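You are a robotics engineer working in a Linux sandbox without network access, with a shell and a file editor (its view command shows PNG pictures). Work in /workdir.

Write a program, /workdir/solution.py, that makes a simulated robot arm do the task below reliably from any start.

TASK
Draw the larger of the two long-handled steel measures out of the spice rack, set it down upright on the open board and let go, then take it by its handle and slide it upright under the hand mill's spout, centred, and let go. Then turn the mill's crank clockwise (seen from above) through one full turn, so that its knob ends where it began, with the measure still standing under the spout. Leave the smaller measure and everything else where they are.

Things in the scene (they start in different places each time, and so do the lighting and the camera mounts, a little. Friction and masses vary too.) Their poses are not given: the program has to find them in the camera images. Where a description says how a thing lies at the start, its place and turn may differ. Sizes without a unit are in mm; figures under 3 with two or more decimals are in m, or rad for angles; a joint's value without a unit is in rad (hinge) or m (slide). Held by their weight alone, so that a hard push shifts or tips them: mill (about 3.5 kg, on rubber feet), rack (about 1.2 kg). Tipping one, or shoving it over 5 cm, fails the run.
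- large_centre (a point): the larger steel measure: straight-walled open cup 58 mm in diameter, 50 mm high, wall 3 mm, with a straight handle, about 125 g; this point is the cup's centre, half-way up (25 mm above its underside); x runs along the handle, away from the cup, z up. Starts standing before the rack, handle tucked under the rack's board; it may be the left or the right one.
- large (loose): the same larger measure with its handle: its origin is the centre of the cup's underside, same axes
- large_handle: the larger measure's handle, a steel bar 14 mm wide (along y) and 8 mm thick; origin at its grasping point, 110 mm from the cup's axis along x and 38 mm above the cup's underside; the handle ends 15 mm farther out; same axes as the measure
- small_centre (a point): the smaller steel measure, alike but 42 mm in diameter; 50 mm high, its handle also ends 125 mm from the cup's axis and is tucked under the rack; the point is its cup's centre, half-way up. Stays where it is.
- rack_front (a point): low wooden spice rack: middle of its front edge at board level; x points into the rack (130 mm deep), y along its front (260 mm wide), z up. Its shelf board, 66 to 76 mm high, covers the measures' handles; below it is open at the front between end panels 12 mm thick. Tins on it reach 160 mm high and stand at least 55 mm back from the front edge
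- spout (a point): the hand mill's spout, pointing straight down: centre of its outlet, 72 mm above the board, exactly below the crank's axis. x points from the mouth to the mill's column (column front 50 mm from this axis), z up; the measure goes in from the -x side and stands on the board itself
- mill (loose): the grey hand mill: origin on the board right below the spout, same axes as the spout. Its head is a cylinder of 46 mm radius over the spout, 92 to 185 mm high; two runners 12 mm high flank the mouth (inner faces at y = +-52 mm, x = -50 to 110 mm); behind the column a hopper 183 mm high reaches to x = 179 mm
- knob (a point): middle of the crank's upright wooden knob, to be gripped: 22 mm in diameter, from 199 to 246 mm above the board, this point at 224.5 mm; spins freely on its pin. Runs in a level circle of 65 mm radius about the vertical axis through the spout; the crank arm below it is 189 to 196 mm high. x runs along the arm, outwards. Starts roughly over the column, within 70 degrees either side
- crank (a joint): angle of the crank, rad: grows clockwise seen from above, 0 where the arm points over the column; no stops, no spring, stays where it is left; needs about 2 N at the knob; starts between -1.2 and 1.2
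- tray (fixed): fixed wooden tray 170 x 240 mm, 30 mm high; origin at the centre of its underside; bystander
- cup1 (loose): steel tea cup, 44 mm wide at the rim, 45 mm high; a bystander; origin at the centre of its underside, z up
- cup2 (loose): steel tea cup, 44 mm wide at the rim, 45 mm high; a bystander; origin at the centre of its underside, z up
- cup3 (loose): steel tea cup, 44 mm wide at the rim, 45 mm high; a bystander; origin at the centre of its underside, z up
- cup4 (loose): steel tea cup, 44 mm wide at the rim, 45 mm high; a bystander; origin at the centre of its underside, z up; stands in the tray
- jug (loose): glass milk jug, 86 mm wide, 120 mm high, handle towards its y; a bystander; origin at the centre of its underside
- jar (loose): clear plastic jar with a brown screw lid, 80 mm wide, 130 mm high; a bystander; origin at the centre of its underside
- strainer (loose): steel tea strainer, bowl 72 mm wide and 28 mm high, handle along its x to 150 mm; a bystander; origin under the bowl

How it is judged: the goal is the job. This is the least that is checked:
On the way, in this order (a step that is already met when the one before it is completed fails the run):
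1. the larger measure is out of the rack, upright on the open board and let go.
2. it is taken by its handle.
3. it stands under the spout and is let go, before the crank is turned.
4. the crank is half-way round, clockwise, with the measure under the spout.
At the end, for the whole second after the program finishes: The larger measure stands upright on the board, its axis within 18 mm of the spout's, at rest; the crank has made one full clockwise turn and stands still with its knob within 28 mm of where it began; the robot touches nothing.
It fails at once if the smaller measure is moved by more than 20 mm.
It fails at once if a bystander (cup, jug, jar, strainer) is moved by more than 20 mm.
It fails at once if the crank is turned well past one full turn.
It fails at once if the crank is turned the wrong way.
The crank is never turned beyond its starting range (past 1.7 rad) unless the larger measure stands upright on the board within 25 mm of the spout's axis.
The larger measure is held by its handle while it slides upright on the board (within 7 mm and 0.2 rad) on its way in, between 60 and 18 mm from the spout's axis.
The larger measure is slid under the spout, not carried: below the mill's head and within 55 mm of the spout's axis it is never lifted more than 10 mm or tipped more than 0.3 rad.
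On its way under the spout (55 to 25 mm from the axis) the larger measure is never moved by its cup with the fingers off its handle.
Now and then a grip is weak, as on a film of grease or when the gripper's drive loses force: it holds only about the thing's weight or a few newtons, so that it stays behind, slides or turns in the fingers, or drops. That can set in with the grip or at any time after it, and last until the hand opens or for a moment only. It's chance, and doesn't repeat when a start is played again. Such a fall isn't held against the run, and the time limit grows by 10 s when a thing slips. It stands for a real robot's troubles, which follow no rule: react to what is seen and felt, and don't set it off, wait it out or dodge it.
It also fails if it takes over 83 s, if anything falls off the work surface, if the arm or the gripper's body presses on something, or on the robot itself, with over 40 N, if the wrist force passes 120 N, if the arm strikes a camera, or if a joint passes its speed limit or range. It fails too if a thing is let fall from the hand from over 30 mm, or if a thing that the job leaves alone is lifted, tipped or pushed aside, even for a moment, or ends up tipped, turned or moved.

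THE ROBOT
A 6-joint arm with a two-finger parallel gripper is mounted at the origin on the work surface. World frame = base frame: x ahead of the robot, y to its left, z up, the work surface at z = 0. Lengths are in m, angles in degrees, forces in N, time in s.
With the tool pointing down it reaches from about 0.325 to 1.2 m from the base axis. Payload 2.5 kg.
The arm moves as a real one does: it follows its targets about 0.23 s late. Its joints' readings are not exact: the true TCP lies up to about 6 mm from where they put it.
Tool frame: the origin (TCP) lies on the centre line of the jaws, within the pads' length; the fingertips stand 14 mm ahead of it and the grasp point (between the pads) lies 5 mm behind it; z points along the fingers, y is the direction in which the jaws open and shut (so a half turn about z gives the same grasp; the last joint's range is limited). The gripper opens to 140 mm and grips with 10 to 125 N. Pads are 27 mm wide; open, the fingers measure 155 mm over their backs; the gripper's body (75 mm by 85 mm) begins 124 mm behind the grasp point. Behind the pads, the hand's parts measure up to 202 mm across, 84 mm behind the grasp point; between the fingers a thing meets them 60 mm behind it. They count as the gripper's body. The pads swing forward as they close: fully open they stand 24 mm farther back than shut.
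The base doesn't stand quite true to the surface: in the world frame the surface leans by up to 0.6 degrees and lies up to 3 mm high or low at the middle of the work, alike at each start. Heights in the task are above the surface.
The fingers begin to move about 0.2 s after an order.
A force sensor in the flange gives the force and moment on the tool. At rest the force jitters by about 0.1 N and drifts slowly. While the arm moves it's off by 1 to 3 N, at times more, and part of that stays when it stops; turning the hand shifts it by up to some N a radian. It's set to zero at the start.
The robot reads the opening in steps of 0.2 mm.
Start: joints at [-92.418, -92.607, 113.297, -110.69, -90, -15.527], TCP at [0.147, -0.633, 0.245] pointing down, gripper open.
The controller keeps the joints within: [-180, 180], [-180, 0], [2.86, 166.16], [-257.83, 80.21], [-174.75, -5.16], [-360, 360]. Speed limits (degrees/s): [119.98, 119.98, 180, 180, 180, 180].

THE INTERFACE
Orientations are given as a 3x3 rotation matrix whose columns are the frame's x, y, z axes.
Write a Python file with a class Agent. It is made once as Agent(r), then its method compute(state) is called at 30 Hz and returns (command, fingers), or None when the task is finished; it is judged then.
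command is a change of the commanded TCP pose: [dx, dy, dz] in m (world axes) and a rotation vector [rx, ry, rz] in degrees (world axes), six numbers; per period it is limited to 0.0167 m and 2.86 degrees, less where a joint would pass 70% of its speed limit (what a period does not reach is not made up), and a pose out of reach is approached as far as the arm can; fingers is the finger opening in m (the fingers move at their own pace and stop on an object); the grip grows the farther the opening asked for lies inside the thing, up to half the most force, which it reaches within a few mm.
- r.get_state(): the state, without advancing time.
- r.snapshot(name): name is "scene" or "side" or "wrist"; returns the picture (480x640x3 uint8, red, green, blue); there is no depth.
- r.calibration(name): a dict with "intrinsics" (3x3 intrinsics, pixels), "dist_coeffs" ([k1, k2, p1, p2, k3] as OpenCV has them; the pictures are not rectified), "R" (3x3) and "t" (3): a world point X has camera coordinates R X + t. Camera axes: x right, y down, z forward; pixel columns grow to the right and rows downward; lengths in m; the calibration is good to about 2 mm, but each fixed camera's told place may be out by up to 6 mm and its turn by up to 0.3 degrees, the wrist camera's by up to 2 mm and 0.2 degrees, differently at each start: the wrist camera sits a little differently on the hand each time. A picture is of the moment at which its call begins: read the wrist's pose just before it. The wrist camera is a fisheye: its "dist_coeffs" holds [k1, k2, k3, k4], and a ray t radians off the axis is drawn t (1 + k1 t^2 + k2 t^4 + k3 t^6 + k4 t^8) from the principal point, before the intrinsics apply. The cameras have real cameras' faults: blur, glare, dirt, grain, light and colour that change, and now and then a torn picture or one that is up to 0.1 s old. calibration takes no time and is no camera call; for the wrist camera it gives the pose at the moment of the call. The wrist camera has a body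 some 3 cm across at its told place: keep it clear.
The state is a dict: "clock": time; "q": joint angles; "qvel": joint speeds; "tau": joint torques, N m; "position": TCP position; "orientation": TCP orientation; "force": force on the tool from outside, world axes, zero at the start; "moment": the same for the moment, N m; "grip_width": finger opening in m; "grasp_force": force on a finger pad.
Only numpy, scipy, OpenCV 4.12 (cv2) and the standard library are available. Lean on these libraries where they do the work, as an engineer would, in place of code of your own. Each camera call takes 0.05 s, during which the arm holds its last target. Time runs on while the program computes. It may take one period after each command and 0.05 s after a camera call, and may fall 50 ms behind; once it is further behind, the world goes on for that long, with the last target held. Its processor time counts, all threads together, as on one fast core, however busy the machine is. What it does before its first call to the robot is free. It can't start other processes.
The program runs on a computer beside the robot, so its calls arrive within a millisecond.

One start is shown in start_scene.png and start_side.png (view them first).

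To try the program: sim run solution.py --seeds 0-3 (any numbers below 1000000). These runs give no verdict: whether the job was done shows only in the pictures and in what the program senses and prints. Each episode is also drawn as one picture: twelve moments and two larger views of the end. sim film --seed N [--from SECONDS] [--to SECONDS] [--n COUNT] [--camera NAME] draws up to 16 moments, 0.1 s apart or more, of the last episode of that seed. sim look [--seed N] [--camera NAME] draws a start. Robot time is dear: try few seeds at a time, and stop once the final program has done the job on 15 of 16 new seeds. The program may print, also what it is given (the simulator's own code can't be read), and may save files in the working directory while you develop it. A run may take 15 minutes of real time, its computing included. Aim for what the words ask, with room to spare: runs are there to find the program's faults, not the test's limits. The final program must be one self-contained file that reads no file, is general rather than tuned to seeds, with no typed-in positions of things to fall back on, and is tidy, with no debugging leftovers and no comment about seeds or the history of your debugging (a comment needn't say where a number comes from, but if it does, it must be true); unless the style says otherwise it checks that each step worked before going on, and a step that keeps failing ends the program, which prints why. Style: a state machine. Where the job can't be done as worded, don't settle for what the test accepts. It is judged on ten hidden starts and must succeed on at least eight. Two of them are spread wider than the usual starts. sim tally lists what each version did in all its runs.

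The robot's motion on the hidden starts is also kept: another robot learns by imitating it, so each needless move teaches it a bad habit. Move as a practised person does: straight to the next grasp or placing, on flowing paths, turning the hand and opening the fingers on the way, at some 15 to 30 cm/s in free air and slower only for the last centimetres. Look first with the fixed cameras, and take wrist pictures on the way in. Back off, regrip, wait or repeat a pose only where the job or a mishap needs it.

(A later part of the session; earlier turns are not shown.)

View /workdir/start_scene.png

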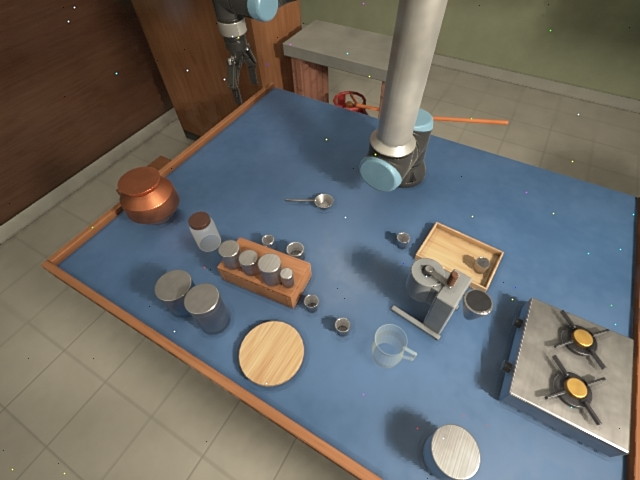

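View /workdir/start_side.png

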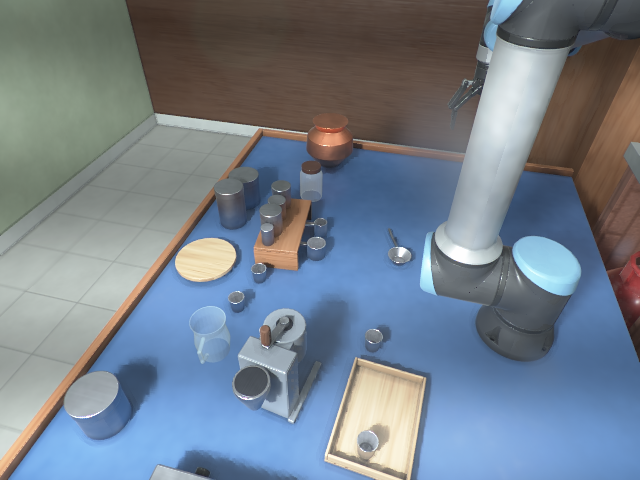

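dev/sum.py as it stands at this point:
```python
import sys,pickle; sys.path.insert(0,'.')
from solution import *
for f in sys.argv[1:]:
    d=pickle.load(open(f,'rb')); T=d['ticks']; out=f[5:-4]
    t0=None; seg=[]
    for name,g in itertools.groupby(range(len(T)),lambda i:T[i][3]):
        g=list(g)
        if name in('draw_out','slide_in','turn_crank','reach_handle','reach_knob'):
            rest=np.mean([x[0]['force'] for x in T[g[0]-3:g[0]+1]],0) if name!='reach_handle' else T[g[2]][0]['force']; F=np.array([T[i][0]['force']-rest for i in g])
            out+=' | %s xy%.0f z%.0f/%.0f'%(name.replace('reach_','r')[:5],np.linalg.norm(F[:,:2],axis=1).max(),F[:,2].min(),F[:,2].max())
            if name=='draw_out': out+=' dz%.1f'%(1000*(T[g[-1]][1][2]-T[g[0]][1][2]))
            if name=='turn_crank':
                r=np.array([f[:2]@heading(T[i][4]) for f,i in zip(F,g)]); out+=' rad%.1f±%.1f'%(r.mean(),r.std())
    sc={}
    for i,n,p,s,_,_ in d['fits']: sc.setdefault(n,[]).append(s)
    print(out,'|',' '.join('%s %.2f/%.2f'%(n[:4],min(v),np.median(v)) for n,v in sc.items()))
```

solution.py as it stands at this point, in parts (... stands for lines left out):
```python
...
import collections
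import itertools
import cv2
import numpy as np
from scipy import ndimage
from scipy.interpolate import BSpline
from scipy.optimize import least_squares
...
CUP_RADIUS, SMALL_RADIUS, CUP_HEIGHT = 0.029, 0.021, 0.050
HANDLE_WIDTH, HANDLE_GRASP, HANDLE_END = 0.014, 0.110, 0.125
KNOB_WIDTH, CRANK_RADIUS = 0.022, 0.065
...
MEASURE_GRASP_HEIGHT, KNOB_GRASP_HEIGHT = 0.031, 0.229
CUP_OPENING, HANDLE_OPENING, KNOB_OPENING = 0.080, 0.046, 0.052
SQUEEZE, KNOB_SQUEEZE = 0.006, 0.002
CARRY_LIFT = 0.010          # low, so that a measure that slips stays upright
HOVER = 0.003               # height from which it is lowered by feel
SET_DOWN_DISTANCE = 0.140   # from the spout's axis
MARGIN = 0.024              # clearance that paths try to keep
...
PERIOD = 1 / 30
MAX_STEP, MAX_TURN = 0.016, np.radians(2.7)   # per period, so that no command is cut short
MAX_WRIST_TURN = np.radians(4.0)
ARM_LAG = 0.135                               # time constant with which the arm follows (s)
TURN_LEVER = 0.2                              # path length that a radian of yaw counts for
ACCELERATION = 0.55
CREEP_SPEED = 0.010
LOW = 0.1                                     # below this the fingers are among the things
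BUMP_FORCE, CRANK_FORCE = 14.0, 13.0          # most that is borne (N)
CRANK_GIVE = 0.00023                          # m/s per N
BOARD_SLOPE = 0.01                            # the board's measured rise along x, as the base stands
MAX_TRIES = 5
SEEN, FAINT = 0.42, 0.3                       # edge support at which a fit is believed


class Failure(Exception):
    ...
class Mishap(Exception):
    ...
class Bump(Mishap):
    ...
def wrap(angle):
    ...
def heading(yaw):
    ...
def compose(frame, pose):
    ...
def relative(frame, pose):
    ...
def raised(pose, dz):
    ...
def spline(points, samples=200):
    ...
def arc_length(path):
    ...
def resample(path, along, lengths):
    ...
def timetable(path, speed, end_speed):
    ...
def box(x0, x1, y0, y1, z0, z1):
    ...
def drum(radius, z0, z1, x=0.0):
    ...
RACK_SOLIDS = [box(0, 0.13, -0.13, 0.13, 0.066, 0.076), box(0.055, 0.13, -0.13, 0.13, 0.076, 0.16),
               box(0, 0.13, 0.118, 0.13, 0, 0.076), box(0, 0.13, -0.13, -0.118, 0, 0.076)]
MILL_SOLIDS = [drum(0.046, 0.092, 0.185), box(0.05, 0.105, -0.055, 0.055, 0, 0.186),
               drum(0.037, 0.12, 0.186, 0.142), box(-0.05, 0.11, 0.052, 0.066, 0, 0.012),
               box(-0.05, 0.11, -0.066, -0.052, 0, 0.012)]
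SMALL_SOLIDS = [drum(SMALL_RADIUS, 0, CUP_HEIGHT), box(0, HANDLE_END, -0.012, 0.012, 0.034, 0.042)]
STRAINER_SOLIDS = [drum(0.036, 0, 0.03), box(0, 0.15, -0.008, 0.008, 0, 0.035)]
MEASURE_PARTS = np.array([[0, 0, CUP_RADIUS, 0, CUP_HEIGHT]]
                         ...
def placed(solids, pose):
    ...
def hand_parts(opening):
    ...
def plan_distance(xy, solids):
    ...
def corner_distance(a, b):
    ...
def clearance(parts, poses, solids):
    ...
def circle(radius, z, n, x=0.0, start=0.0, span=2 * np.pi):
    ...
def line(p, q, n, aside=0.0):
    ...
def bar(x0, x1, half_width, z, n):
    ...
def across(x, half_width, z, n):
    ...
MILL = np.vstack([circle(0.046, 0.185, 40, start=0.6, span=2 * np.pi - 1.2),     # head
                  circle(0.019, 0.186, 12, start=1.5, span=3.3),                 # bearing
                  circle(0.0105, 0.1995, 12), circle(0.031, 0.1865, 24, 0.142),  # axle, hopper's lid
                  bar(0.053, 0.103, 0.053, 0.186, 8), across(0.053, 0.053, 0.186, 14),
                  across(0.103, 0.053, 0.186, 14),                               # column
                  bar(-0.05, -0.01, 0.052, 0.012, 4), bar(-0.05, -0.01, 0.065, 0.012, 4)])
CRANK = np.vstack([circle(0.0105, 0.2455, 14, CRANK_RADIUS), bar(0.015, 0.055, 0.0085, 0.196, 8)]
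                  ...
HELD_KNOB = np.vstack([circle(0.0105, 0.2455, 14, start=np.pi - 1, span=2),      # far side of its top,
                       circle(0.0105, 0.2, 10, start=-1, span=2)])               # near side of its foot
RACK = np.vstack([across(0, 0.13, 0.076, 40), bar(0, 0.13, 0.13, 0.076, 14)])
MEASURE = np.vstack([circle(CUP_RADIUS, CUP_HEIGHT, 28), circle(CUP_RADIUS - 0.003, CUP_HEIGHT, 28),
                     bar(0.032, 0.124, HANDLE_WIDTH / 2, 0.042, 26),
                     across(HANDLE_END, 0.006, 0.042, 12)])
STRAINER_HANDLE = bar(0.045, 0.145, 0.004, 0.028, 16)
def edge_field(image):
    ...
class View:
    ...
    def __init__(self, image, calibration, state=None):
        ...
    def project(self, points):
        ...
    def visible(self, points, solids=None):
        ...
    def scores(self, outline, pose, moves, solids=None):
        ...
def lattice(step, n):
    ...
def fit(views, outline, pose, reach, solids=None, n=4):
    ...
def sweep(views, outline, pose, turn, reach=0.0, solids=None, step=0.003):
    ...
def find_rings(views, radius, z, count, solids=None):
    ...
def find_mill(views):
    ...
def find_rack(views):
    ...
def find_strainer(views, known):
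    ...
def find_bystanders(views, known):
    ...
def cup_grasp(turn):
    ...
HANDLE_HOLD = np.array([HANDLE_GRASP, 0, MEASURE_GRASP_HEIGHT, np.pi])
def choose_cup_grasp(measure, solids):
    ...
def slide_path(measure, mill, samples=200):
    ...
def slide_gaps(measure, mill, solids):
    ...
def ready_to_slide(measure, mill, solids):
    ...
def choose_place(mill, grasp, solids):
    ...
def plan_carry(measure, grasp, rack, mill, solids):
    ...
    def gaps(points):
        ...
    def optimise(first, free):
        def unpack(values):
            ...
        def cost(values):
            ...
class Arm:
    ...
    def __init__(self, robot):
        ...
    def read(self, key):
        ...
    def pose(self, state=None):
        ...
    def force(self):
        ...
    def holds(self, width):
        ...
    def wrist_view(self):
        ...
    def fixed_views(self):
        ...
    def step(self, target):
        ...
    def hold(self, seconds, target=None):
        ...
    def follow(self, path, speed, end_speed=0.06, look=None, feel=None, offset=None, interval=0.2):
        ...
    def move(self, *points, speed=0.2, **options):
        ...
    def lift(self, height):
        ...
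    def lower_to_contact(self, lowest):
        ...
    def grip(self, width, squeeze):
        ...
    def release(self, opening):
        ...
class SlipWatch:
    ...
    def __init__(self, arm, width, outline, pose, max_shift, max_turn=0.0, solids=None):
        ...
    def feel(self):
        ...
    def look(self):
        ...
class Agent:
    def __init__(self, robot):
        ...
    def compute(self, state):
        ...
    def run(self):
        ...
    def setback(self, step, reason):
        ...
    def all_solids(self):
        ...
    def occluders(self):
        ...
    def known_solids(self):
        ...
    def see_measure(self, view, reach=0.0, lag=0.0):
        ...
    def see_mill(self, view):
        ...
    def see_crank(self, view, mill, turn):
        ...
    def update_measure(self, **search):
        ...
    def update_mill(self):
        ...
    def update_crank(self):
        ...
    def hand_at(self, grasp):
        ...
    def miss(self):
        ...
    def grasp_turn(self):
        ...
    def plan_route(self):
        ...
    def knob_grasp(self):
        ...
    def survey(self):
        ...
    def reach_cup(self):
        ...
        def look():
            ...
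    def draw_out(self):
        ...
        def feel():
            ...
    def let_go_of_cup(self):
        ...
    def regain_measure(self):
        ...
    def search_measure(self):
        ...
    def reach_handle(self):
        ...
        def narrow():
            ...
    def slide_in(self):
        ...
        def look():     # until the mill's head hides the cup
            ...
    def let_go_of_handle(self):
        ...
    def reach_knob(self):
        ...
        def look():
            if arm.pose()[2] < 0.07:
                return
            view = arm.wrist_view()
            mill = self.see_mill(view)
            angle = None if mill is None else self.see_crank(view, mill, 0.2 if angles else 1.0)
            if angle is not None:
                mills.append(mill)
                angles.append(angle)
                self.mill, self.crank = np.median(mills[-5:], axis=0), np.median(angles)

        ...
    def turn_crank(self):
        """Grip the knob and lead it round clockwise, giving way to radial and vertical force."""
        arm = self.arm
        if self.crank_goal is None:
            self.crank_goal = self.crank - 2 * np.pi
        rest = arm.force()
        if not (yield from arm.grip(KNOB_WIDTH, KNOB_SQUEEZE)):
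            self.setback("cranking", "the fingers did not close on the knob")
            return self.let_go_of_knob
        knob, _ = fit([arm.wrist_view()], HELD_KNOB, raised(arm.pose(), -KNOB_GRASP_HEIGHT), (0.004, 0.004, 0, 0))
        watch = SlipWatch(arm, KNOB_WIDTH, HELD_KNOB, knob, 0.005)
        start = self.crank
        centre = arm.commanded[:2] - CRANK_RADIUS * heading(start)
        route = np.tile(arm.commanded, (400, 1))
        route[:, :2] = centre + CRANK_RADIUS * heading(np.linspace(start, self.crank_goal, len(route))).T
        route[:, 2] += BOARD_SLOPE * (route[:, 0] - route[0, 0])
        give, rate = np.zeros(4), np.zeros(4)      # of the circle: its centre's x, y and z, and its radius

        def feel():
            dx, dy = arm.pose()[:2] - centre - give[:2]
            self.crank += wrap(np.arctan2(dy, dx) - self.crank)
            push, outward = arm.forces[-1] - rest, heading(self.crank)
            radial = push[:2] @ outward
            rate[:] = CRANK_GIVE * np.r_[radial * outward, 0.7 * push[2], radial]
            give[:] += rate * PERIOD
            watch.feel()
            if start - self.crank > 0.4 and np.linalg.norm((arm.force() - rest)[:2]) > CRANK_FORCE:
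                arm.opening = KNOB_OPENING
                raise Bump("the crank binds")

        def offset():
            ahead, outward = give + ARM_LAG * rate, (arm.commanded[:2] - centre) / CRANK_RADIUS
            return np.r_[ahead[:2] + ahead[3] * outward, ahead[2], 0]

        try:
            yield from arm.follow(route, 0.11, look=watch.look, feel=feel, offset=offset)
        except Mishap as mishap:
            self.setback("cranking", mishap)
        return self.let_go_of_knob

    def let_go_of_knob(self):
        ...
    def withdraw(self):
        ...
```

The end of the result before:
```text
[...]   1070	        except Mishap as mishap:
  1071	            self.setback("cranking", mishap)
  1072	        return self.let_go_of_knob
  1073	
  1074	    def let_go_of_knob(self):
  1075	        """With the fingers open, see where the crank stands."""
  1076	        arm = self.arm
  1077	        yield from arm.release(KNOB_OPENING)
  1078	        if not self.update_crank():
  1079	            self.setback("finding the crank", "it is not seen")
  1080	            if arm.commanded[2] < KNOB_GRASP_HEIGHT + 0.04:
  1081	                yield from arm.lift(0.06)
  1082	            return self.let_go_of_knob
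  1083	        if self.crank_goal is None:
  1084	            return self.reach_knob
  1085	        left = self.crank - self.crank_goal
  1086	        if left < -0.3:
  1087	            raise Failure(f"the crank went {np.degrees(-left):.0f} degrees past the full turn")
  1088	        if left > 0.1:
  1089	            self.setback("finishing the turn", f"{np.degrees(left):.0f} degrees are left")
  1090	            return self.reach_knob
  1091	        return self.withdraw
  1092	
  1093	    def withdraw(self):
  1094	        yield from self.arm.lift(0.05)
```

```bash
cd /workdir; cat dev/simc.py; cat dev/cr.py; python3 dev/simc.py; ls data | tail -30; sim tally
```

```text
import numpy as np,itertools
def run(k,gs,gv,lead,blend,e,w=1.69,seed=0,dr=0.6):
    rng=np.random.default_rng(seed); dt=1/150; N=int(4.3/dt); give=np.zeros(3); rate=np.zeros(3); sh=np.zeros(2); hist=[np.zeros(2)]*9; x1=np.zeros(2); x2=np.zeros(2); Fs=[]; n=0
    ang=lambda t: -w*np.clip(t-.35,0,None)-(np.clip(t,0,.35)**2)*0
    for i in range(N):
        t=i*dt; a=ang(t); u=np.array([np.cos(a),np.sin(a)])
        F=k*(e@u+dr*min(1,t/.7)-x2@u)
        if i%5==0:
            n=.7*n+rng.normal()*.5; Fm=F+n; rate=np.r_[gv*Fm*u,gs*Fm]; give+=rate/30; g=give+lead*rate
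            ac=ang(t+.235); sh+=blend*(g[:2]+g[2]*np.array([np.cos(ac),np.sin(ac)])-sh)
        hist.append(sh.copy()); x1+=(hist[-9]-x1)*dt/.12; x2+=(x1-x2)*dt/.067; Fs.append(F)
    return np.abs(Fs).max()
if __name__=='__main__':
  res=[]
  for gs,gv,lead,blend in itertools.product((0,.15,.4),(0,.25,.5,.8),(0,.2,.4),(.3,1)):
    r=[max(run(k,gs,gv,lead,blend,np.array(e)) for e in ((0,1.5),(0,-1.5),(1,-1))) for k in (3,5,8)]
    res.append((round(np.mean(r),1),gs,gv,lead,blend,np.round(r,1)))
  for r in sorted(res,key=lambda r:r[0])[:14]: print(r)
  print([r for r in res if r[1:5] in ((.4,.25,0,.3),(0,0,0,.3))])
import sys,pickle; sys.path.insert(0,'.')
from solution import *
d=pickle.load(open(sys.argv[1],'rb')); T=d['ticks']
i0=[i for i,x in enumerate(T) if x[3]=='turn_crank']; rest=np.mean([x[0]['force'] for x in T[i0[0]-3:i0[0]+1]],0); m=d['end']['mill']
for i in i0[::3]:
    st,c,w,n,a=T[i]; f=st['force']-rest; u=heading(a); p=st['position']
    print('%.2f ang %.0f rad %.1f tan %.1f z %.1f | r %.1f rc %.1f z %.1f w %.1f gf %.0f'%(st['clock'],np.degrees(a-m[3]),f[:2]@u,f[:2]@[-u[1],u[0]],f[2],1000*np.linalg.norm(p[:2]-m[:2]),1000*np.linalg.norm(c[:2]-m[:2]),p[2]*1000,st['grip_width']*1000,st['grasp_force']))
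(np.float64(5.6), 0, 0.8, 0.4, 1, array([3.3, 5.2, 8.4]))
(np.float64(5.6), 0.4, 0.25, 0.4, 1, array([3.3, 5.2, 8.4]))
(np.float64(5.6), 0.4, 0.8, 0.2, 1, array([3.3, 5.2, 8.4]))
(np.float64(5.7), 0, 0.5, 0.4, 1, array([3.6, 5.2, 8.4]))
(np.float64(5.7), 0, 0.8, 0.2, 1, array([3.5, 5.2, 8.4]))
(np.float64(5.7), 0.15, 0.5, 0.2, 1, array([3.6, 5.2, 8.4]))
(np.float64(5.7), 0.15, 0.5, 0.4, 1, array([3.4, 5.2, 8.4]))
(np.float64(5.7), 0.15, 0.8, 0.2, 1, array([3.4, 5.2, 8.4]))
(np.float64(5.7), 0.4, 0, 0.4, 1, array([3.6, 5.2, 8.4]))
(np.float64(5.7), 0.4, 0.25, 0.2, 1, array([3.6, 5.2, 8.4]))
(np.float64(5.7), 0.4, 0.5, 0.2, 1, array([3.4, 5.2, 8.4]))
(np.float64(5.7), 0.4, 0.5, 0.4, 1, array([3.2, 5.2, 8.7]))
(np.float64(5.8), 0, 0.5, 0.2, 1, array([3.8, 5.4, 8.4]))
(np.float64(5.8), 0.15, 0.25, 0.4, 1, array([3.8, 5.2, 8.4]))
[(np.float64(11.2), 0, 0, 0, 0.3, array([ 6.3, 10.5, 16.8])), (np.float64(6.5), 0.4, 0.25, 0, 0.3, array([4.4, 6.3, 8.7]))]
r3_12.pkl
r3_13.pkl
r4_100.pkl
r4_101.pkl
r4_102.pkl
r4_103.pkl
s0_0.pkl
s0_1.pkl
s0_10.pkl
s0_11.pkl
s0_12.pkl
s0_13.pkl
s0_14.pkl
s0_15.pkl
s0_16.pkl
s0_17.pkl
s0_18.pkl
s0_19.pkl
s0_2.pkl
s0_20.pkl
s0_21.pkl
s0_22.pkl
s0_23.pkl
s0_3.pkl
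s0_4.pkl
s0_5.pkl
s0_6.pkl
s0_7.pkl
s0_8.pkl
s0_9.pkl
versions 1-1: 4 runs
version 2, dev/probe0.py: 24 runs, on seeds 0-23; peak wrist force 0 N, highest fall 0 mm, largest shift of a thing to be left alone 0 mm
version 3, dev/probe1.py: 3 runs, on seeds 2,5-6; peak wrist force 1 N, highest fall 0 mm, largest shift of a thing to be left alone 0 mm
version 4, dev/dbg.py: 1 runs, on seeds 2; peak wrist force 32 N, highest fall 0 mm, largest shift of a thing to be left alone 0 mm
version 5, dev/dbg.py: 3 runs, on seeds 5-6,11; peak wrist force 16 N, highest fall 0 mm, largest shift of a thing to be left alone 0 mm
version 6, dev/dbg.py: 1 runs, on seeds 6; peak wrist force 17 N, highest fall 0 mm, largest shift of a thing to be left alone 0 mm
version 7, dev/dbg.py: 4 runs, on seeds 0,11-13; peak wrist force 15 N, highest fall 0 mm, largest shift of a thing to be left alone 0 mm
version 8, dev/dbg.py: 1 runs, on seeds 3; peak wrist force 15 N, highest fall 0 mm, largest shift of a thing to be left alone 0 mm
version 9, dev/dbg.py: 1 runs, on seeds 9; peak wrist force 16 N, highest fall 0 mm, largest shift of a thing to be left alone 0 mm
version 10, dev/dbg.py: 1 runs, on seeds 3; peak wrist force 16 N, highest fall 2 mm, largest shift of a thing to be left alone 0 mm
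version 11, dev/dbg.py: 1 runs, on seeds 16; peak wrist force 16 N, highest fall 0 mm, largest shift of a thing to be left alone 0 mm
version 12, dev/dbg.py: 1 runs, on seeds 21; peak wrist force 23 N, highest fall 3 mm, largest shift of a thing to be left alone 0 mm
version 13, dev/dbg.py: 4 runs, on seeds 100-103; peak wrist force 17 N, highest fall 0 mm, largest shift of a thing to be left alone 0 mm
The program as it stands hasn't run.
```

```bash
cd /workdir; python3 dev/cr.py data/r4_103.pkl; python3 - <<'E'
import sys; sys.path.insert(0,'dev')
from simc import *
for g in (.23,.3,.35,.4):
  for lead in (.135,.235,.3):
    for w in (1.69,1.5):
      print(g,lead,w,[round(max(run(k,g,g,lead,.3,np.array(e),w) for e in ((0,2),(0,-2),(1.4,-1.4))),1) for k in (3,5,8,12,16)])
E
```

```text
16.01 ang -49 rad -0.2 tan -0.4 z 0.0 | r 65.1 rc 65.1 z 230.8 w 51.9 gf 0
16.11 ang -49 rad 0.2 tan 0.2 z 0.1 | r 65.1 rc 65.1 z 230.5 w 51.9 gf 0
16.21 ang -49 rad -0.2 tan -0.0 z 0.4 | r 65.1 rc 65.1 z 230.5 w 51.9 gf 0
16.31 ang -49 rad -0.1 tan -0.2 z 0.3 | r 65.1 rc 65.1 z 230.5 w 29.7 gf 0
16.41 ang -49 rad -3.3 tan 1.7 z 3.7 | r 65.0 rc 65.1 z 230.5 w 20.6 gf 19
16.56 ang -49 rad -3.1 tan 2.2 z 3.5 | r 65.0 rc 65.0 z 230.5 w 20.6 gf 19
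16.66 ang -50 rad -3.4 tan 2.9 z 3.3 | r 64.9 rc 65.3 z 230.5 w 20.6 gf 19
16.81 ang -55 rad -4.1 tan 2.2 z 2.1 | r 64.7 rc 66.1 z 230.6 w 20.6 gf 19
16.91 ang -62 rad -4.8 tan 4.2 z 2.7 | r 64.4 rc 66.0 z 230.7 w 20.6 gf 19
17.06 ang -77 rad -7.5 tan 4.1 z 3.7 | r 64.0 rc 65.6 z 230.7 w 20.6 gf 19
17.16 ang -87 rad -7.9 tan 3.6 z 4.5 | r 63.7 rc 65.3 z 230.7 w 20.6 gf 19
17.31 ang -101 rad -8.7 tan 3.4 z 3.1 | r 63.4 rc 65.0 z 230.8 w 20.6 gf 19
17.46 ang -116 rad -8.1 tan 2.2 z 0.9 | r 62.9 rc 64.8 z 230.9 w 20.6 gf 19
17.56 ang -125 rad -6.9 tan 3.1 z 0.3 | r 62.8 rc 64.7 z 230.9 w 20.6 gf 19
17.71 ang -140 rad -4.9 tan 3.7 z -2.7 | r 62.7 rc 64.8 z 230.9 w 20.6 gf 19
17.81 ang -150 rad -3.3 tan 2.5 z -3.3 | r 62.7 rc 64.9 z 230.8 w 20.6 gf 19
17.96 ang -165 rad -1.9 tan 3.4 z -4.9 | r 62.9 rc 65.0 z 230.7 w 20.6 gf 19
18.11 ang -179 rad -0.7 tan 1.8 z -5.1 | r 63.2 rc 65.4 z 230.6 w 20.6 gf 19
18.21 ang -189 rad 2.0 tan 2.7 z -3.7 | r 63.4 rc 65.7 z 230.5 w 20.6 gf 19
18.36 ang -203 rad 2.3 tan 3.2 z -3.9 | r 63.9 rc 66.2 z 230.3 w 20.6 gf 19
18.46 ang -213 rad 5.6 tan 2.5 z -0.2 | r 64.1 rc 66.7 z 230.2 w 20.6 gf 19
18.61 ang -227 rad 8.2 tan 3.7 z 2.4 | r 64.7 rc 67.2 z 230.0 w 20.6 gf 19
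18.76 ang -242 rad 9.5 tan 2.1 z 4.7 | r 65.2 rc 67.7 z 229.9 w 20.6 gf 19
18.86 ang -252 rad 12.7 tan 3.3 z 5.9 | r 65.6 rc 68.2 z 229.8 w 20.6 gf 20
19.01 ang -266 rad 9.9 tan 2.7 z 5.7 | r 66.2 rc 68.5 z 229.7 w 20.6 gf 20
19.11 ang -276 rad 11.1 tan 3.3 z 4.8 | r 66.5 rc 68.7 z 229.6 w 20.6 gf 20
19.26 ang -290 rad 9.4 tan 3.0 z 3.2 | r 67.1 rc 68.8 z 229.6 w 20.6 gf 19
19.41 ang -305 rad 9.8 tan 2.3 z 2.4 | r 67.4 rc 68.7 z 229.7 w 20.6 gf 19
19.51 ang -314 rad 9.9 tan 3.7 z 1.8 | r 67.5 rc 68.7 z 229.8 w 20.6 gf 19
19.66 ang -329 rad 9.1 tan 3.8 z -0.2 | r 67.5 rc 68.4 z 229.9 w 20.6 gf 19
19.76 ang -338 rad 8.9 tan 3.1 z -1.8 | r 67.3 rc 68.0 z 230.0 w 20.6 gf 19
19.91 ang -353 rad 6.9 tan 2.6 z -2.4 | r 67.1 rc 67.7 z 230.1 w 20.6 gf 19
20.06 ang -367 rad 5.9 tan 2.4 z -3.9 | r 66.6 rc 67.1 z 230.3 w 20.6 gf 19
20.16 ang -377 rad 4.8 tan 2.6 z -3.7 | r 66.3 rc 66.3 z 230.4 w 20.6 gf 19
20.31 ang -389 rad 2.3 tan 2.0 z -3.5 | r 65.8 rc 65.7 z 230.5 w 20.6 gf 19
20.41 ang -396 rad 0.8 tan 2.0 z -1.1 | r 65.6 rc 65.2 z 230.6 w 20.6 gf 19
20.56 ang -403 rad -0.5 tan 2.1 z -0.1 | r 65.3 rc 64.9 z 230.6 w 20.6 gf 19
20.71 ang -408 rad -0.2 tan 1.9 z -0.0 | r 65.0 rc 64.9 z 230.7 w 20.6 gf 19
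0.23 0.135 1.69 [np.float64(5.3), np.float64(7.5), np.float64(11.7), np.float64(17.4), np.float64(23.2)]
0.23 0.135 1.5 [np.float64(4.9), np.float64(7.3), np.float64(11.7), np.float64(17.4), np.float64(23.2)]
0.23 0.235 1.69 [np.float64(4.9), np.float64(7.3), np.float64(11.6), np.float64(17.4), np.float64(23.1)]
0.23 0.235 1.5 [np.float64(4.6), np.float64(7.3), np.float64(11.6), np.float64(17.4), np.float64(23.1)]
0.23 0.3 1.69 [np.float64(4.8), np.float64(7.3), np.float64(11.6), np.float64(17.4), np.float64(23.1)]
0.23 0.3 1.5 [np.float64(4.5), np.float64(7.3), np.float64(11.6), np.float64(17.4), np.float64(23.1)]
0.3 0.135 1.69 [np.float64(4.9), np.float64(7.3), np.float64(11.6), np.float64(17.4), np.float64(23.2)]
0.3 0.135 1.5 [np.float64(4.6), np.float64(7.3), np.float64(11.6), np.float64(17.4), np.float64(23.2)]
0.3 0.235 1.69 [np.float64(4.6), np.float64(7.3), np.float64(11.6), np.float64(17.4), np.float64(26.6)]
0.3 0.235 1.5 [np.float64(4.4), np.float64(7.3), np.float64(11.6), np.float64(17.4), np.float64(26.4)]
0.3 0.3 1.69 [np.float64(4.5), np.float64(7.3), np.float64(11.6), np.float64(17.4), np.float64(104.6)]
0.3 0.3 1.5 [np.float64(4.4), np.float64(7.3), np.float64(11.6), np.float64(17.4), np.float64(112.1)]
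0.35 0.135 1.69 [np.float64(4.8), np.float64(7.3), np.float64(11.6), np.float64(17.4), np.float64(23.5)]
0.35 0.135 1.5 [np.float64(4.4), np.float64(7.3), np.float64(11.6), np.float64(17.4), np.float64(23.4)]
0.35 0.235 1.69 [np.float64(4.5), np.float64(7.3), np.float64(11.6), np.float64(17.4), np.float64(107.1)]
0.35 0.235 1.5 [np.float64(4.4), np.float64(7.3), np.float64(11.6), np.float64(17.4), np.float64(111.9)]
0.35 0.3 1.69 [np.float64(4.4), np.float64(7.2), np.float64(11.6), np.float64(21.0), np.float64(1165.7)]
0.35 0.3 1.5 [np.float64(4.4), np.float64(7.2), np.float64(11.6), np.float64(20.8), np.float64(1219.3)]
0.4 0.135 1.69 [np.float64(4.6), np.float64(7.3), np.float64(11.6), np.float64(17.4), np.float64(41.4)]
0.4 0.135 1.5 [np.float64(4.4), np.float64(7.3), np.float64(11.6), np.float64(17.4), np.float64(44.1)]
0.4 0.235 1.69 [np.float64(4.4), np.float64(7.2), np.float64(11.6), np.float64(20.6), np.float64(799.0)]
0.4 0.235 1.5 [np.float64(4.4), np.float64(7.2), np.float64(11.6), np.float64(20.4), np.float64(853.3)]
0.4 0.3 1.69 [np.float64(4.4), np.float64(7.2), np.float64(11.6), np.float64(81.0), np.float64(8112.0)]
0.4 0.3 1.5 [np.float64(4.4), np.float64(7.2), np.float64(11.6), np.float64(86.8), np.float64(8676.0)]
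```

```bash
cd /workdir; cat dev/mk.py dev/run.py; cat dev/an.py; ls dev data | head -80; sed -n 274,293p solution.py
```

```text
# builds dev/dbg.py = solution + logging
import sys
s=open('/workdir/solution.py').read()
s+='''

import pickle,os,time
_LOG=dict(ticks=[],pics=[],fits=[],states=[])
_fit=fit
def fit(views,outline,pose,reach,solids=None,n=4):
    o=_fit(views,outline,pose,reach,solids,n)
    if views[0].state is not None:
        name=[k for k in ('MILL','MEASURE','CRANK','KNOB','HELD_KNOB','RACK','HANDLE') if globals().get(k) is outline]
        _LOG['fits'].append((len(_LOG['pics'])-1,name[0] if name else '?',o[0].copy(),o[1],np.array(pose),solids))
    return o
class _R:
    def __init__(s,r): s.r=r; s.get_state=r.get_state; s.calibration=r.calibration
    def snapshot(s,n):
        st=s.r.get_state(); c=s.r.calibration(n); im=s.r.snapshot(n); _LOG['pics'].append((n,st,c,im)); return im
_A=Agent
class Agent(_A):
    def __init__(s,r):
        s._r=r; _A.__init__(s,_R(r)); s._last=None
    def compute(s,st):
        try: o=_A.compute(s,st)
        except Exception:
            import traceback; print(traceback.format_exc()); o=None
        g=s.machine.gi_yieldfrom; name=g.gi_code.co_name if g else None
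        if name!=s._last: _LOG['states'].append((st['clock'],name)); s._last=name
        _LOG['ticks'].append((st,s.arm.commanded.copy(),s.arm.opening,name,s.crank))
        if o is None:
            print(' '.join('%s@%.1f'%(n,t) for t,n in _LOG['states']))
            for n in ('scene','side','wrist'): s.arm.robot.snapshot(n)
            _LOG['end']={k:getattr(s,k) for k in ('mill','measure','rack','solids','crank','crank_goal','sideways_error')}
            if s.crank_goal is not None: print('miss mm',np.round(1000*relative(s.mill,s.measure)[:2],1),'turn deg %.1f'%np.degrees(s.crank_goal+2*np.pi-s.crank),'side %.1f'%(1000*s.sideways_error))
            _LOG['pics']=[(n,a,c,cv2.imencode('.jpg',im,[1,97,cv2.IMWRITE_JPEG_SAMPLING_FACTOR,cv2.IMWRITE_JPEG_SAMPLING_FACTOR_444])[1]) for n,a,c,im in _LOG['pics']]
            f='/workdir/data/tmp_%d_%d.pkl'%(time.time()*1000,os.getpid()); pickle.dump(_LOG,open(f,'wb')); print('SAVED',f)
        return o
'''
if len(sys.argv)>1: s+=open(sys.argv[1]).read()
open('/workdir/dev/dbg.py','w').write(s)
import sys,subprocess,re,os
prog,seeds,tag=sys.argv[1:4]
o=subprocess.run(['sim','run',prog,'--seeds',seeds]+sys.argv[4:],capture_output=True,text=True)
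seed=None
for l in (o.stdout+o.stderr).splitlines():
    m=re.match(r'seed (\d+):',l)
    if m: seed=int(m.group(1))
    m=re.search(r'SAVED (\S+)',l)
    if m: os.rename(m.group(1),f'/workdir/data/{tag}_{seed}.pkl'); continue
    print(l)
import sys,pickle; sys.path.insert(0,'.')
from solution import *
import solution as S
d=pickle.load(open(sys.argv[1],'rb')); T=d['ticks']; d['pics']=[(n,a,c,cv2.imdecode(im,1)) for n,a,c,im in d['pics']]
t=np.array([x[0]['clock'] for x in T]); P=np.array([x[0]['position'] for x in T]); F=np.array([x[0]['force'] for x in T]); C=np.array([x[1] for x in T])
W=np.array([[x[0]['grip_width']*1000,x[0]['grasp_force'],x[2]*1000] for x in T])
def plot(Y,lab,h=230,w=1800):
    im=np.full((h,w,3),255,np.uint8); lo,hi=np.min(Y),np.max(Y); X=(t/t[-1]*(w-60)+50)
    for k in range(int(t[-1])+1): x=int(k/t[-1]*(w-60)+50); im[:,x]=225; cv2.putText(im,str(k),(x,h-2),0,.35,(0,0,0))
    for v in np.linspace(lo,hi,5): y=int(h-15-(v-lo)/(hi-lo)*(h-30)); im[y]=225; cv2.putText(im,'%.3g'%v,(0,y),0,.4,(0,0,0))
    for y,c in zip(Y.T,[(0,0,255),(0,160,0),(255,0,0),(0,0,0)]): cv2.polylines(im,[np.c_[X,h-15-(y-lo)/(hi-lo)*(h-30)].astype(np.int32)],False,c,1)
    cv2.putText(im,lab,(60,12),0,.5,(0,0,0)); return im
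V=np.gradient(P,t,axis=0)
cv2.imwrite('pics/t.png',np.vstack([plot(F,'force',330),plot(W,'width, grasp force, order'),plot(np.c_[V,np.linalg.norm(V,axis=1)],'vel'),plot(np.c_[P[:,2],C[:,2]],'z')]))
def draw(v,E,pose,solids,size=160):
    X=compose(pose,np.c_[E[:,:3],np.zeros(len(E))])[:,:3]; u=v.project(X); ok=v.visible(X,solids)
    c=(u.min(0)+u.max(0))/2; half=(u.max(0)-u.min(0)).max()*0.55+5
    k=size/(2*half); M=np.array([[k,0,size/2-k*c[0]],[0,k,size/2-k*c[1]]])
    o=cv2.warpAffine(v.image.astype(np.uint8),M,(size,size),flags=cv2.INTER_CUBIC)
    for p,g in zip(u@M[:,:2].T+M[:,2],ok): o[np.clip(int(p[1]),0,size-1),np.clip(int(p[0]),0,size-1)]=(0,255,0) if g else (255,0,0)
    return o
ims=[]
for i,n,p,sc,p0,sol in d['fits']:
    _,st,c,im=d['pics'][i]; hand=np.r_[st['position'],np.arctan2(st['orientation'][1,0],st['orientation'][0,0])]
    if len(sys.argv)>2: print('%.2f'%st['clock'],n,np.round(p*[1000,1000,1000,57.3],1),'%.2f'%sc,np.round(relative(hand,p)*[1000,1000,1000,57.3],1))
    o=draw(View(im,c,st),getattr(S,n),p,sol); cv2.putText(o,'%.1f %.2f'%(st['clock'],sc),(2,12),0,.45,(255,255,0)); ims.append(o)
ims+=[ims[0]*0]*(-len(ims)%12)
cv2.imwrite('pics/t2.png',np.vstack([np.hstack(ims[i:i+12]) for i in range(0,len(ims),12)])[...,::-1])
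data:
inj_16.pkl
inj_21.pkl
inj_3.pkl
inj_9.pkl
layouts.pkl
p1_2.pkl
p1_5.pkl
p1_6.pkl
r1_2.pkl
r2_6.pkl
r3_0.pkl
r3_11.pkl
r3_12.pkl
r3_13.pkl
r4_100.pkl
r4_101.pkl
r4_102.pkl
r4_103.pkl
s0_0.pkl
s0_1.pkl
s0_10.pkl
s0_11.pkl
s0_12.pkl
s0_13.pkl
s0_14.pkl
s0_15.pkl
s0_16.pkl
s0_17.pkl
s0_18.pkl
s0_19.pkl
s0_2.pkl
s0_20.pkl
s0_21.pkl
s0_22.pkl
s0_23.pkl
s0_3.pkl
s0_4.pkl
s0_5.pkl
s0_6.pkl
s0_7.pkl
s0_8.pkl
s0_9.pkl

dev:
an.py
c1.py
core.py
cr.py
dbg.py
dims.py
dr.py
dyn.py
ed.py
fg.py
g.py
inj.py
inj_.py
k.py
m.py
mk.py
probe0.py
probe1.py
run.py
simc.py
simc2.py
sum.py
sv.py
t1.py
t2.py
t3.py
t4.py
t5.py
top.py
v.py
    def scores(self, outline, pose, moves, solids=None):
        """Mean edge support of the outline for each small move away from the pose."""
        points = compose(pose, np.c_[outline[:, :3], np.zeros(len(outline))])[:, :3]
        tangents = compose([0, 0, 0, pose[3]], outline[:, 3:])[:, :3]
        side = np.cross(tangents, points - self.eye)
        points += outline[:, 6:] * side / (np.linalg.norm(side, axis=1, keepdims=True) + 1e-9)
        seen = self.visible(points, solids)
        if seen.mean() < 0.25:
            return np.zeros(len(moves))
        points, tangents = points[seen], tangents[seen]
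        pixels = self.project(points)
        nudges = np.stack(np.broadcast_arrays(*np.eye(3), np.cross([0, 0, 1], points - pose[:3]), tangents))
        slopes = (self.project(points + 1e-4 * nudges) - pixels) / 1e-4
        angle = 2 * np.arctan2(slopes[4, :, 1], slopes[4, :, 0])
        moved = (pixels.ravel() + moves @ slopes[:4].reshape(4, -1)).reshape(len(moves), -1, 2)
        edges = cv2.remap(self.field, moved.astype(np.float32), None, cv2.INTER_LINEAR)
        expected = -np.c_[np.cos(angle), np.sin(angle)].ravel().astype(np.float32)
        return edges.reshape(len(moves), -1) @ expected / len(points)
```

```bash
cd /workdir; cat > dev/ca.py <<'E'
import sys,pickle,glob; sys.path.insert(0,'.')
from solution import *
for f in sorted(glob.glob('data/r[234]_*.pkl')+glob.glob('data/r5_*.pkl')):
    d=pickle.load(open(f,'rb')); T=d['ticks']
    i0=[i for i,x in enumerate(T) if x[3]=='turn_crank']; rest=np.mean([x[0]['force'] for x in T[i0[0]-3:i0[0]+1]],0)
    a0=T[i0[0]][4]; ig=[i for i in i0 if T[i][0]['grasp_force']>5]
    p0=T[ig[0]][0]['position'][:2]; c=p0-.065*heading(a0)
    A=[];b=[]
    for i in ig:
        st=T[i][0]; v=st['position'][:2]-c; u=v/np.linalg.norm(v)
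        A.append([*u,1,((st['force']-rest)[:2]@u)]); b.append(1000*(np.linalg.norm(v)-.065))
    A=np.array(A);b=np.array(b)
    # fixed stiffness
    out=[]
    for k in (6,10):
        x=np.linalg.lstsq(A[:,:3],b+A[:,3]/k,rcond=None)[0]; t=np.array([-np.sin(a0),np.cos(a0)])
        out.append(-np.degrees(x[:2]@t/65))
    t0=T[ig[0]][0]['clock']
    pics=[(st,cal,im) for n,st,cal,im in d['pics'] if n=='wrist' and st['clock']>=t0-0.01][:2]
    mill=d['end']['mill']; res=[]
    for st,cal,im in pics:
        v=View(cv2.imdecode(im,1),cal,st)
        m,s=fit([v],MILL,mill,(0.01,0.01,0.008,0.04),placed(MILL_SOLIDS,mill),n=3)
        cp,cs=fit([v],CRANK,np.r_[m[:3],a0],(0,0,0,0.1),n=8)
        hand=np.r_[st['position'],np.arctan2(st['orientation'][1,0],st['orientation'][0,0])]
        kn,ks=fit([v],HELD_KNOB,raised(hand,-KNOB_GRASP_HEIGHT),(0.004,0.004,0,0))
        ak=np.arctan2(*(kn-m)[[1,0]])
        res.append('crank %.1f (%.2f) knob %.1f (%.2f) inhand %s mill %.2f'%(np.degrees(wrap(cp[3]-a0)),cs,np.degrees(wrap(ak-a0)),ks,np.round(1000*relative(hand,kn)[:2],1),s))
    print(f,'rel %.0f'%np.degrees(wrap(a0-mill[3])),'true err',np.round(out,1),'peak %.1f'%np.abs(A[:,3]).max(),'side %.1f'%(1000*d['end']['sideways_error']),res[0])
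E
python3 dev/ca.py
```

```text
data/r2_6.pkl rel -68 true err [1.7 1.5] peak 9.2 side -1.7 crank 5.6 (0.04) knob 1.3 (0.56) inhand [0.1 0.3] mill 0.90
data/r3_0.pkl rel -44 true err [2.3 2. ] peak 9.0 side -0.5 crank 0.9 (0.51) knob 0.2 (0.61) inhand [ 5.7 -1.7] mill 1.07
data/r3_11.pkl rel 50 true err [-0.6 -0.6] peak 5.9 side -1.5 crank 1.0 (0.32) knob 0.4 (0.63) inhand [1.1 0.7] mill 1.08
data/r3_12.pkl rel 22 true err [-1.  -0.9] peak 6.4 side 0.1 crank 0.5 (0.81) knob 0.7 (0.89) inhand [2.5 0.4] mill 1.22
data/r3_13.pkl rel 59 true err [-0.6 -0.4] peak 11.1 side -1.2 crank -0.5 (1.17) knob -0.3 (1.05) inhand [ 1.7 -1.5] mill 1.30
data/r4_100.pkl rel -66 true err [2.5 2. ] peak 8.2 side -0.3 crank 2.3 (-0.03) knob 0.6 (1.03) inhand [-0.2  0.2] mill 1.21
data/r4_101.pkl rel 29 true err [0.4 0.3] peak 3.8 side -0.6 crank -0.3 (0.44) knob -0.1 (0.92) inhand [-1.7 -0.8] mill 1.17
data/r4_102.pkl rel -25 true err [0. 0.] peak 3.1 side 0.1 crank 0.4 (0.39) knob -1.1 (0.72) inhand [-1.9 -0.5] mill 1.14
data/r4_103.pkl rel -49 true err [-3.1 -2.6] peak 12.7 side -1.0 crank -1.3 (0.21) knob -2.6 (0.50) inhand [-2.4 -1.7] mill 1.05
```

```bash
cd /workdir; python3 - <<'E'
exec(open('dev/ed.py').read())
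rep("BUMP_FORCE, CRANK_FORCE = 14.0, 13.0","BUMP_FORCE, CRANK_FORCE = 14.0, 16.0")
rep("CRANK_GIVE = 0.00023 ","CRANK_GIVE = 0.00027 ")
rep("""                self.mill, self.crank = np.median(mills[-5:], axis=0), np.median(angles)
""","""                self.crank = np.median(angles)
                if len(mills) >= 3:     # one picture alone may be stale
                    self.mill = np.median(mills[-5:], axis=0)
""")
rep("""        knob, _ = fit([arm.wrist_view()], HELD_KNOB, raised(arm.pose(), -KNOB_GRASP_HEIGHT), (0.004, 0.004, 0, 0))
        watch =""","""        view = arm.wrist_view()
        knob, support = fit([view], HELD_KNOB, raised(arm.pose(), -KNOB_GRASP_HEIGHT), (0.004, 0.004, 0, 0))
        mill = self.see_mill(view)
        if mill is not None and support > SEEN:     # the closing jaws may have turned the crank a little
            dx, dy = (knob - mill)[:2]
            self.crank += np.clip(wrap(np.arctan2(dy, dx) - self.crank), -0.04, 0.04)
        watch =""")
rep("yield from arm.follow(route, 0.11,","yield from arm.follow(route, 0.105,")
done()
E
cat dev/inj.py
inj(){ sed "s/PLAN_HERE/$1/" dev/inj.py > dev/inj_.py; python3 dev/mk.py dev/inj_.py; python3 dev/run.py dev/dbg.py $2 inj; }; inj "dict(draw_out=(1.4,1,9),slide_in=(0.9,1,9),turn_crank=(1.8,1,9))" 104; python3 dev/sum.py data/inj_104.pkl
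```

```text

PLAN=PLAN_HERE
_B=Agent
class Agent(_B):
    def __init__(s,r):
        _B.__init__(s,r); s._inj=None; s._done=set(); s._t0=0; s._nm=None
        def gs():
            st=r.get_state()
            if s._inj and st['clock']<s._inj[2]: st=dict(st,grasp_force=20.)
            return st
        s.arm.robot.get_state=gs
    def compute(s,st):
        o=_B.compute(s,st)
        if o is None: return o
        if s._last!=s._nm: s._nm=s._last; s._t0=st['clock']
        if s._nm in PLAN and s._nm not in s._done and st['clock']-s._t0>PLAN[s._nm][0]:
            w={'draw_out':.062,'slide_in':.014,'turn_crank':.022}[s._nm]; s._done.add(s._nm)
            s._inj=(w,st['clock']+PLAN[s._nm][2],st['clock']+0.2+PLAN[s._nm][1]); print('inject',s._nm,round(st['clock'],2))
        if s._inj:
            if o[1]>s._inj[0]+.005 or st['clock']>s._inj[1]: s._inj=None
            else: o=(o[0],s._inj[0]+.0006)
        return o
seed 104: ran (31.81 s, 1.41 s of it while the program computed)
  peaks (forces smoothed over 0.04 s; joint_speed as a share of its limit): {'wrist_N': 14.03, 'joint_speed': 0.37}
  printed:
    inject draw_out 6.12
    6.7 s, drawing out: it slipped from the fingers
    inject slide_in 14.35
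    15.3 s, sliding in: it shifted in the fingers
    inject turn_crank 23.25
    25.6 s, cranking: it slipped from the fingers
    26.0 s, finishing the turn: 87 degrees are left
    done: the measure stands 3 mm from the spout's axis, and the crank has turned 360 degrees
    reach_cup@0.0 draw_out@4.7 regain_measure@6.7 reach_cup@7.1 draw_out@7.8 let_go_of_cup@11.6 reach_handle@11.8 slide_in@13.4 regain_measure@15.3 reach_handle@15.7 slide_in@16.7 let_go_of_handle@18.4 reach_knob@18.8 turn_crank@21.4 let_go_of_knob@25.6 reach_knob@25.9 turn_crank@26.9 let_go_of_knob@28.9 withdraw@29.2 None@30.2
    miss mm [-1.  -2.9] turn deg 359.6 side 0.1
seed 104 drawn, picture: /workdir/pics/film_50_104.png
1 run
inj_104 | draw_ xy3 z-2/6 dz10.0 | draw_ xy5 z-2/9 dz2.2 | rhand xy3 z-1/1 | slide xy2 z-0/2 | rhand xy2 z-1/1 | slide xy2 z-0/2 | rknob xy3 z-2/2 | turn_ xy9 z-4/2 rad0.1±2.4 | rknob xy2 z-1/1 | turn_ xy4 z-1/3 rad0.3±1.1 | MEAS 0.36/1.06 MILL 0.81/1.09 CRAN 0.40/0.75 HELD 0.70/0.82
```

View /workdir/pics/film_50_104.png

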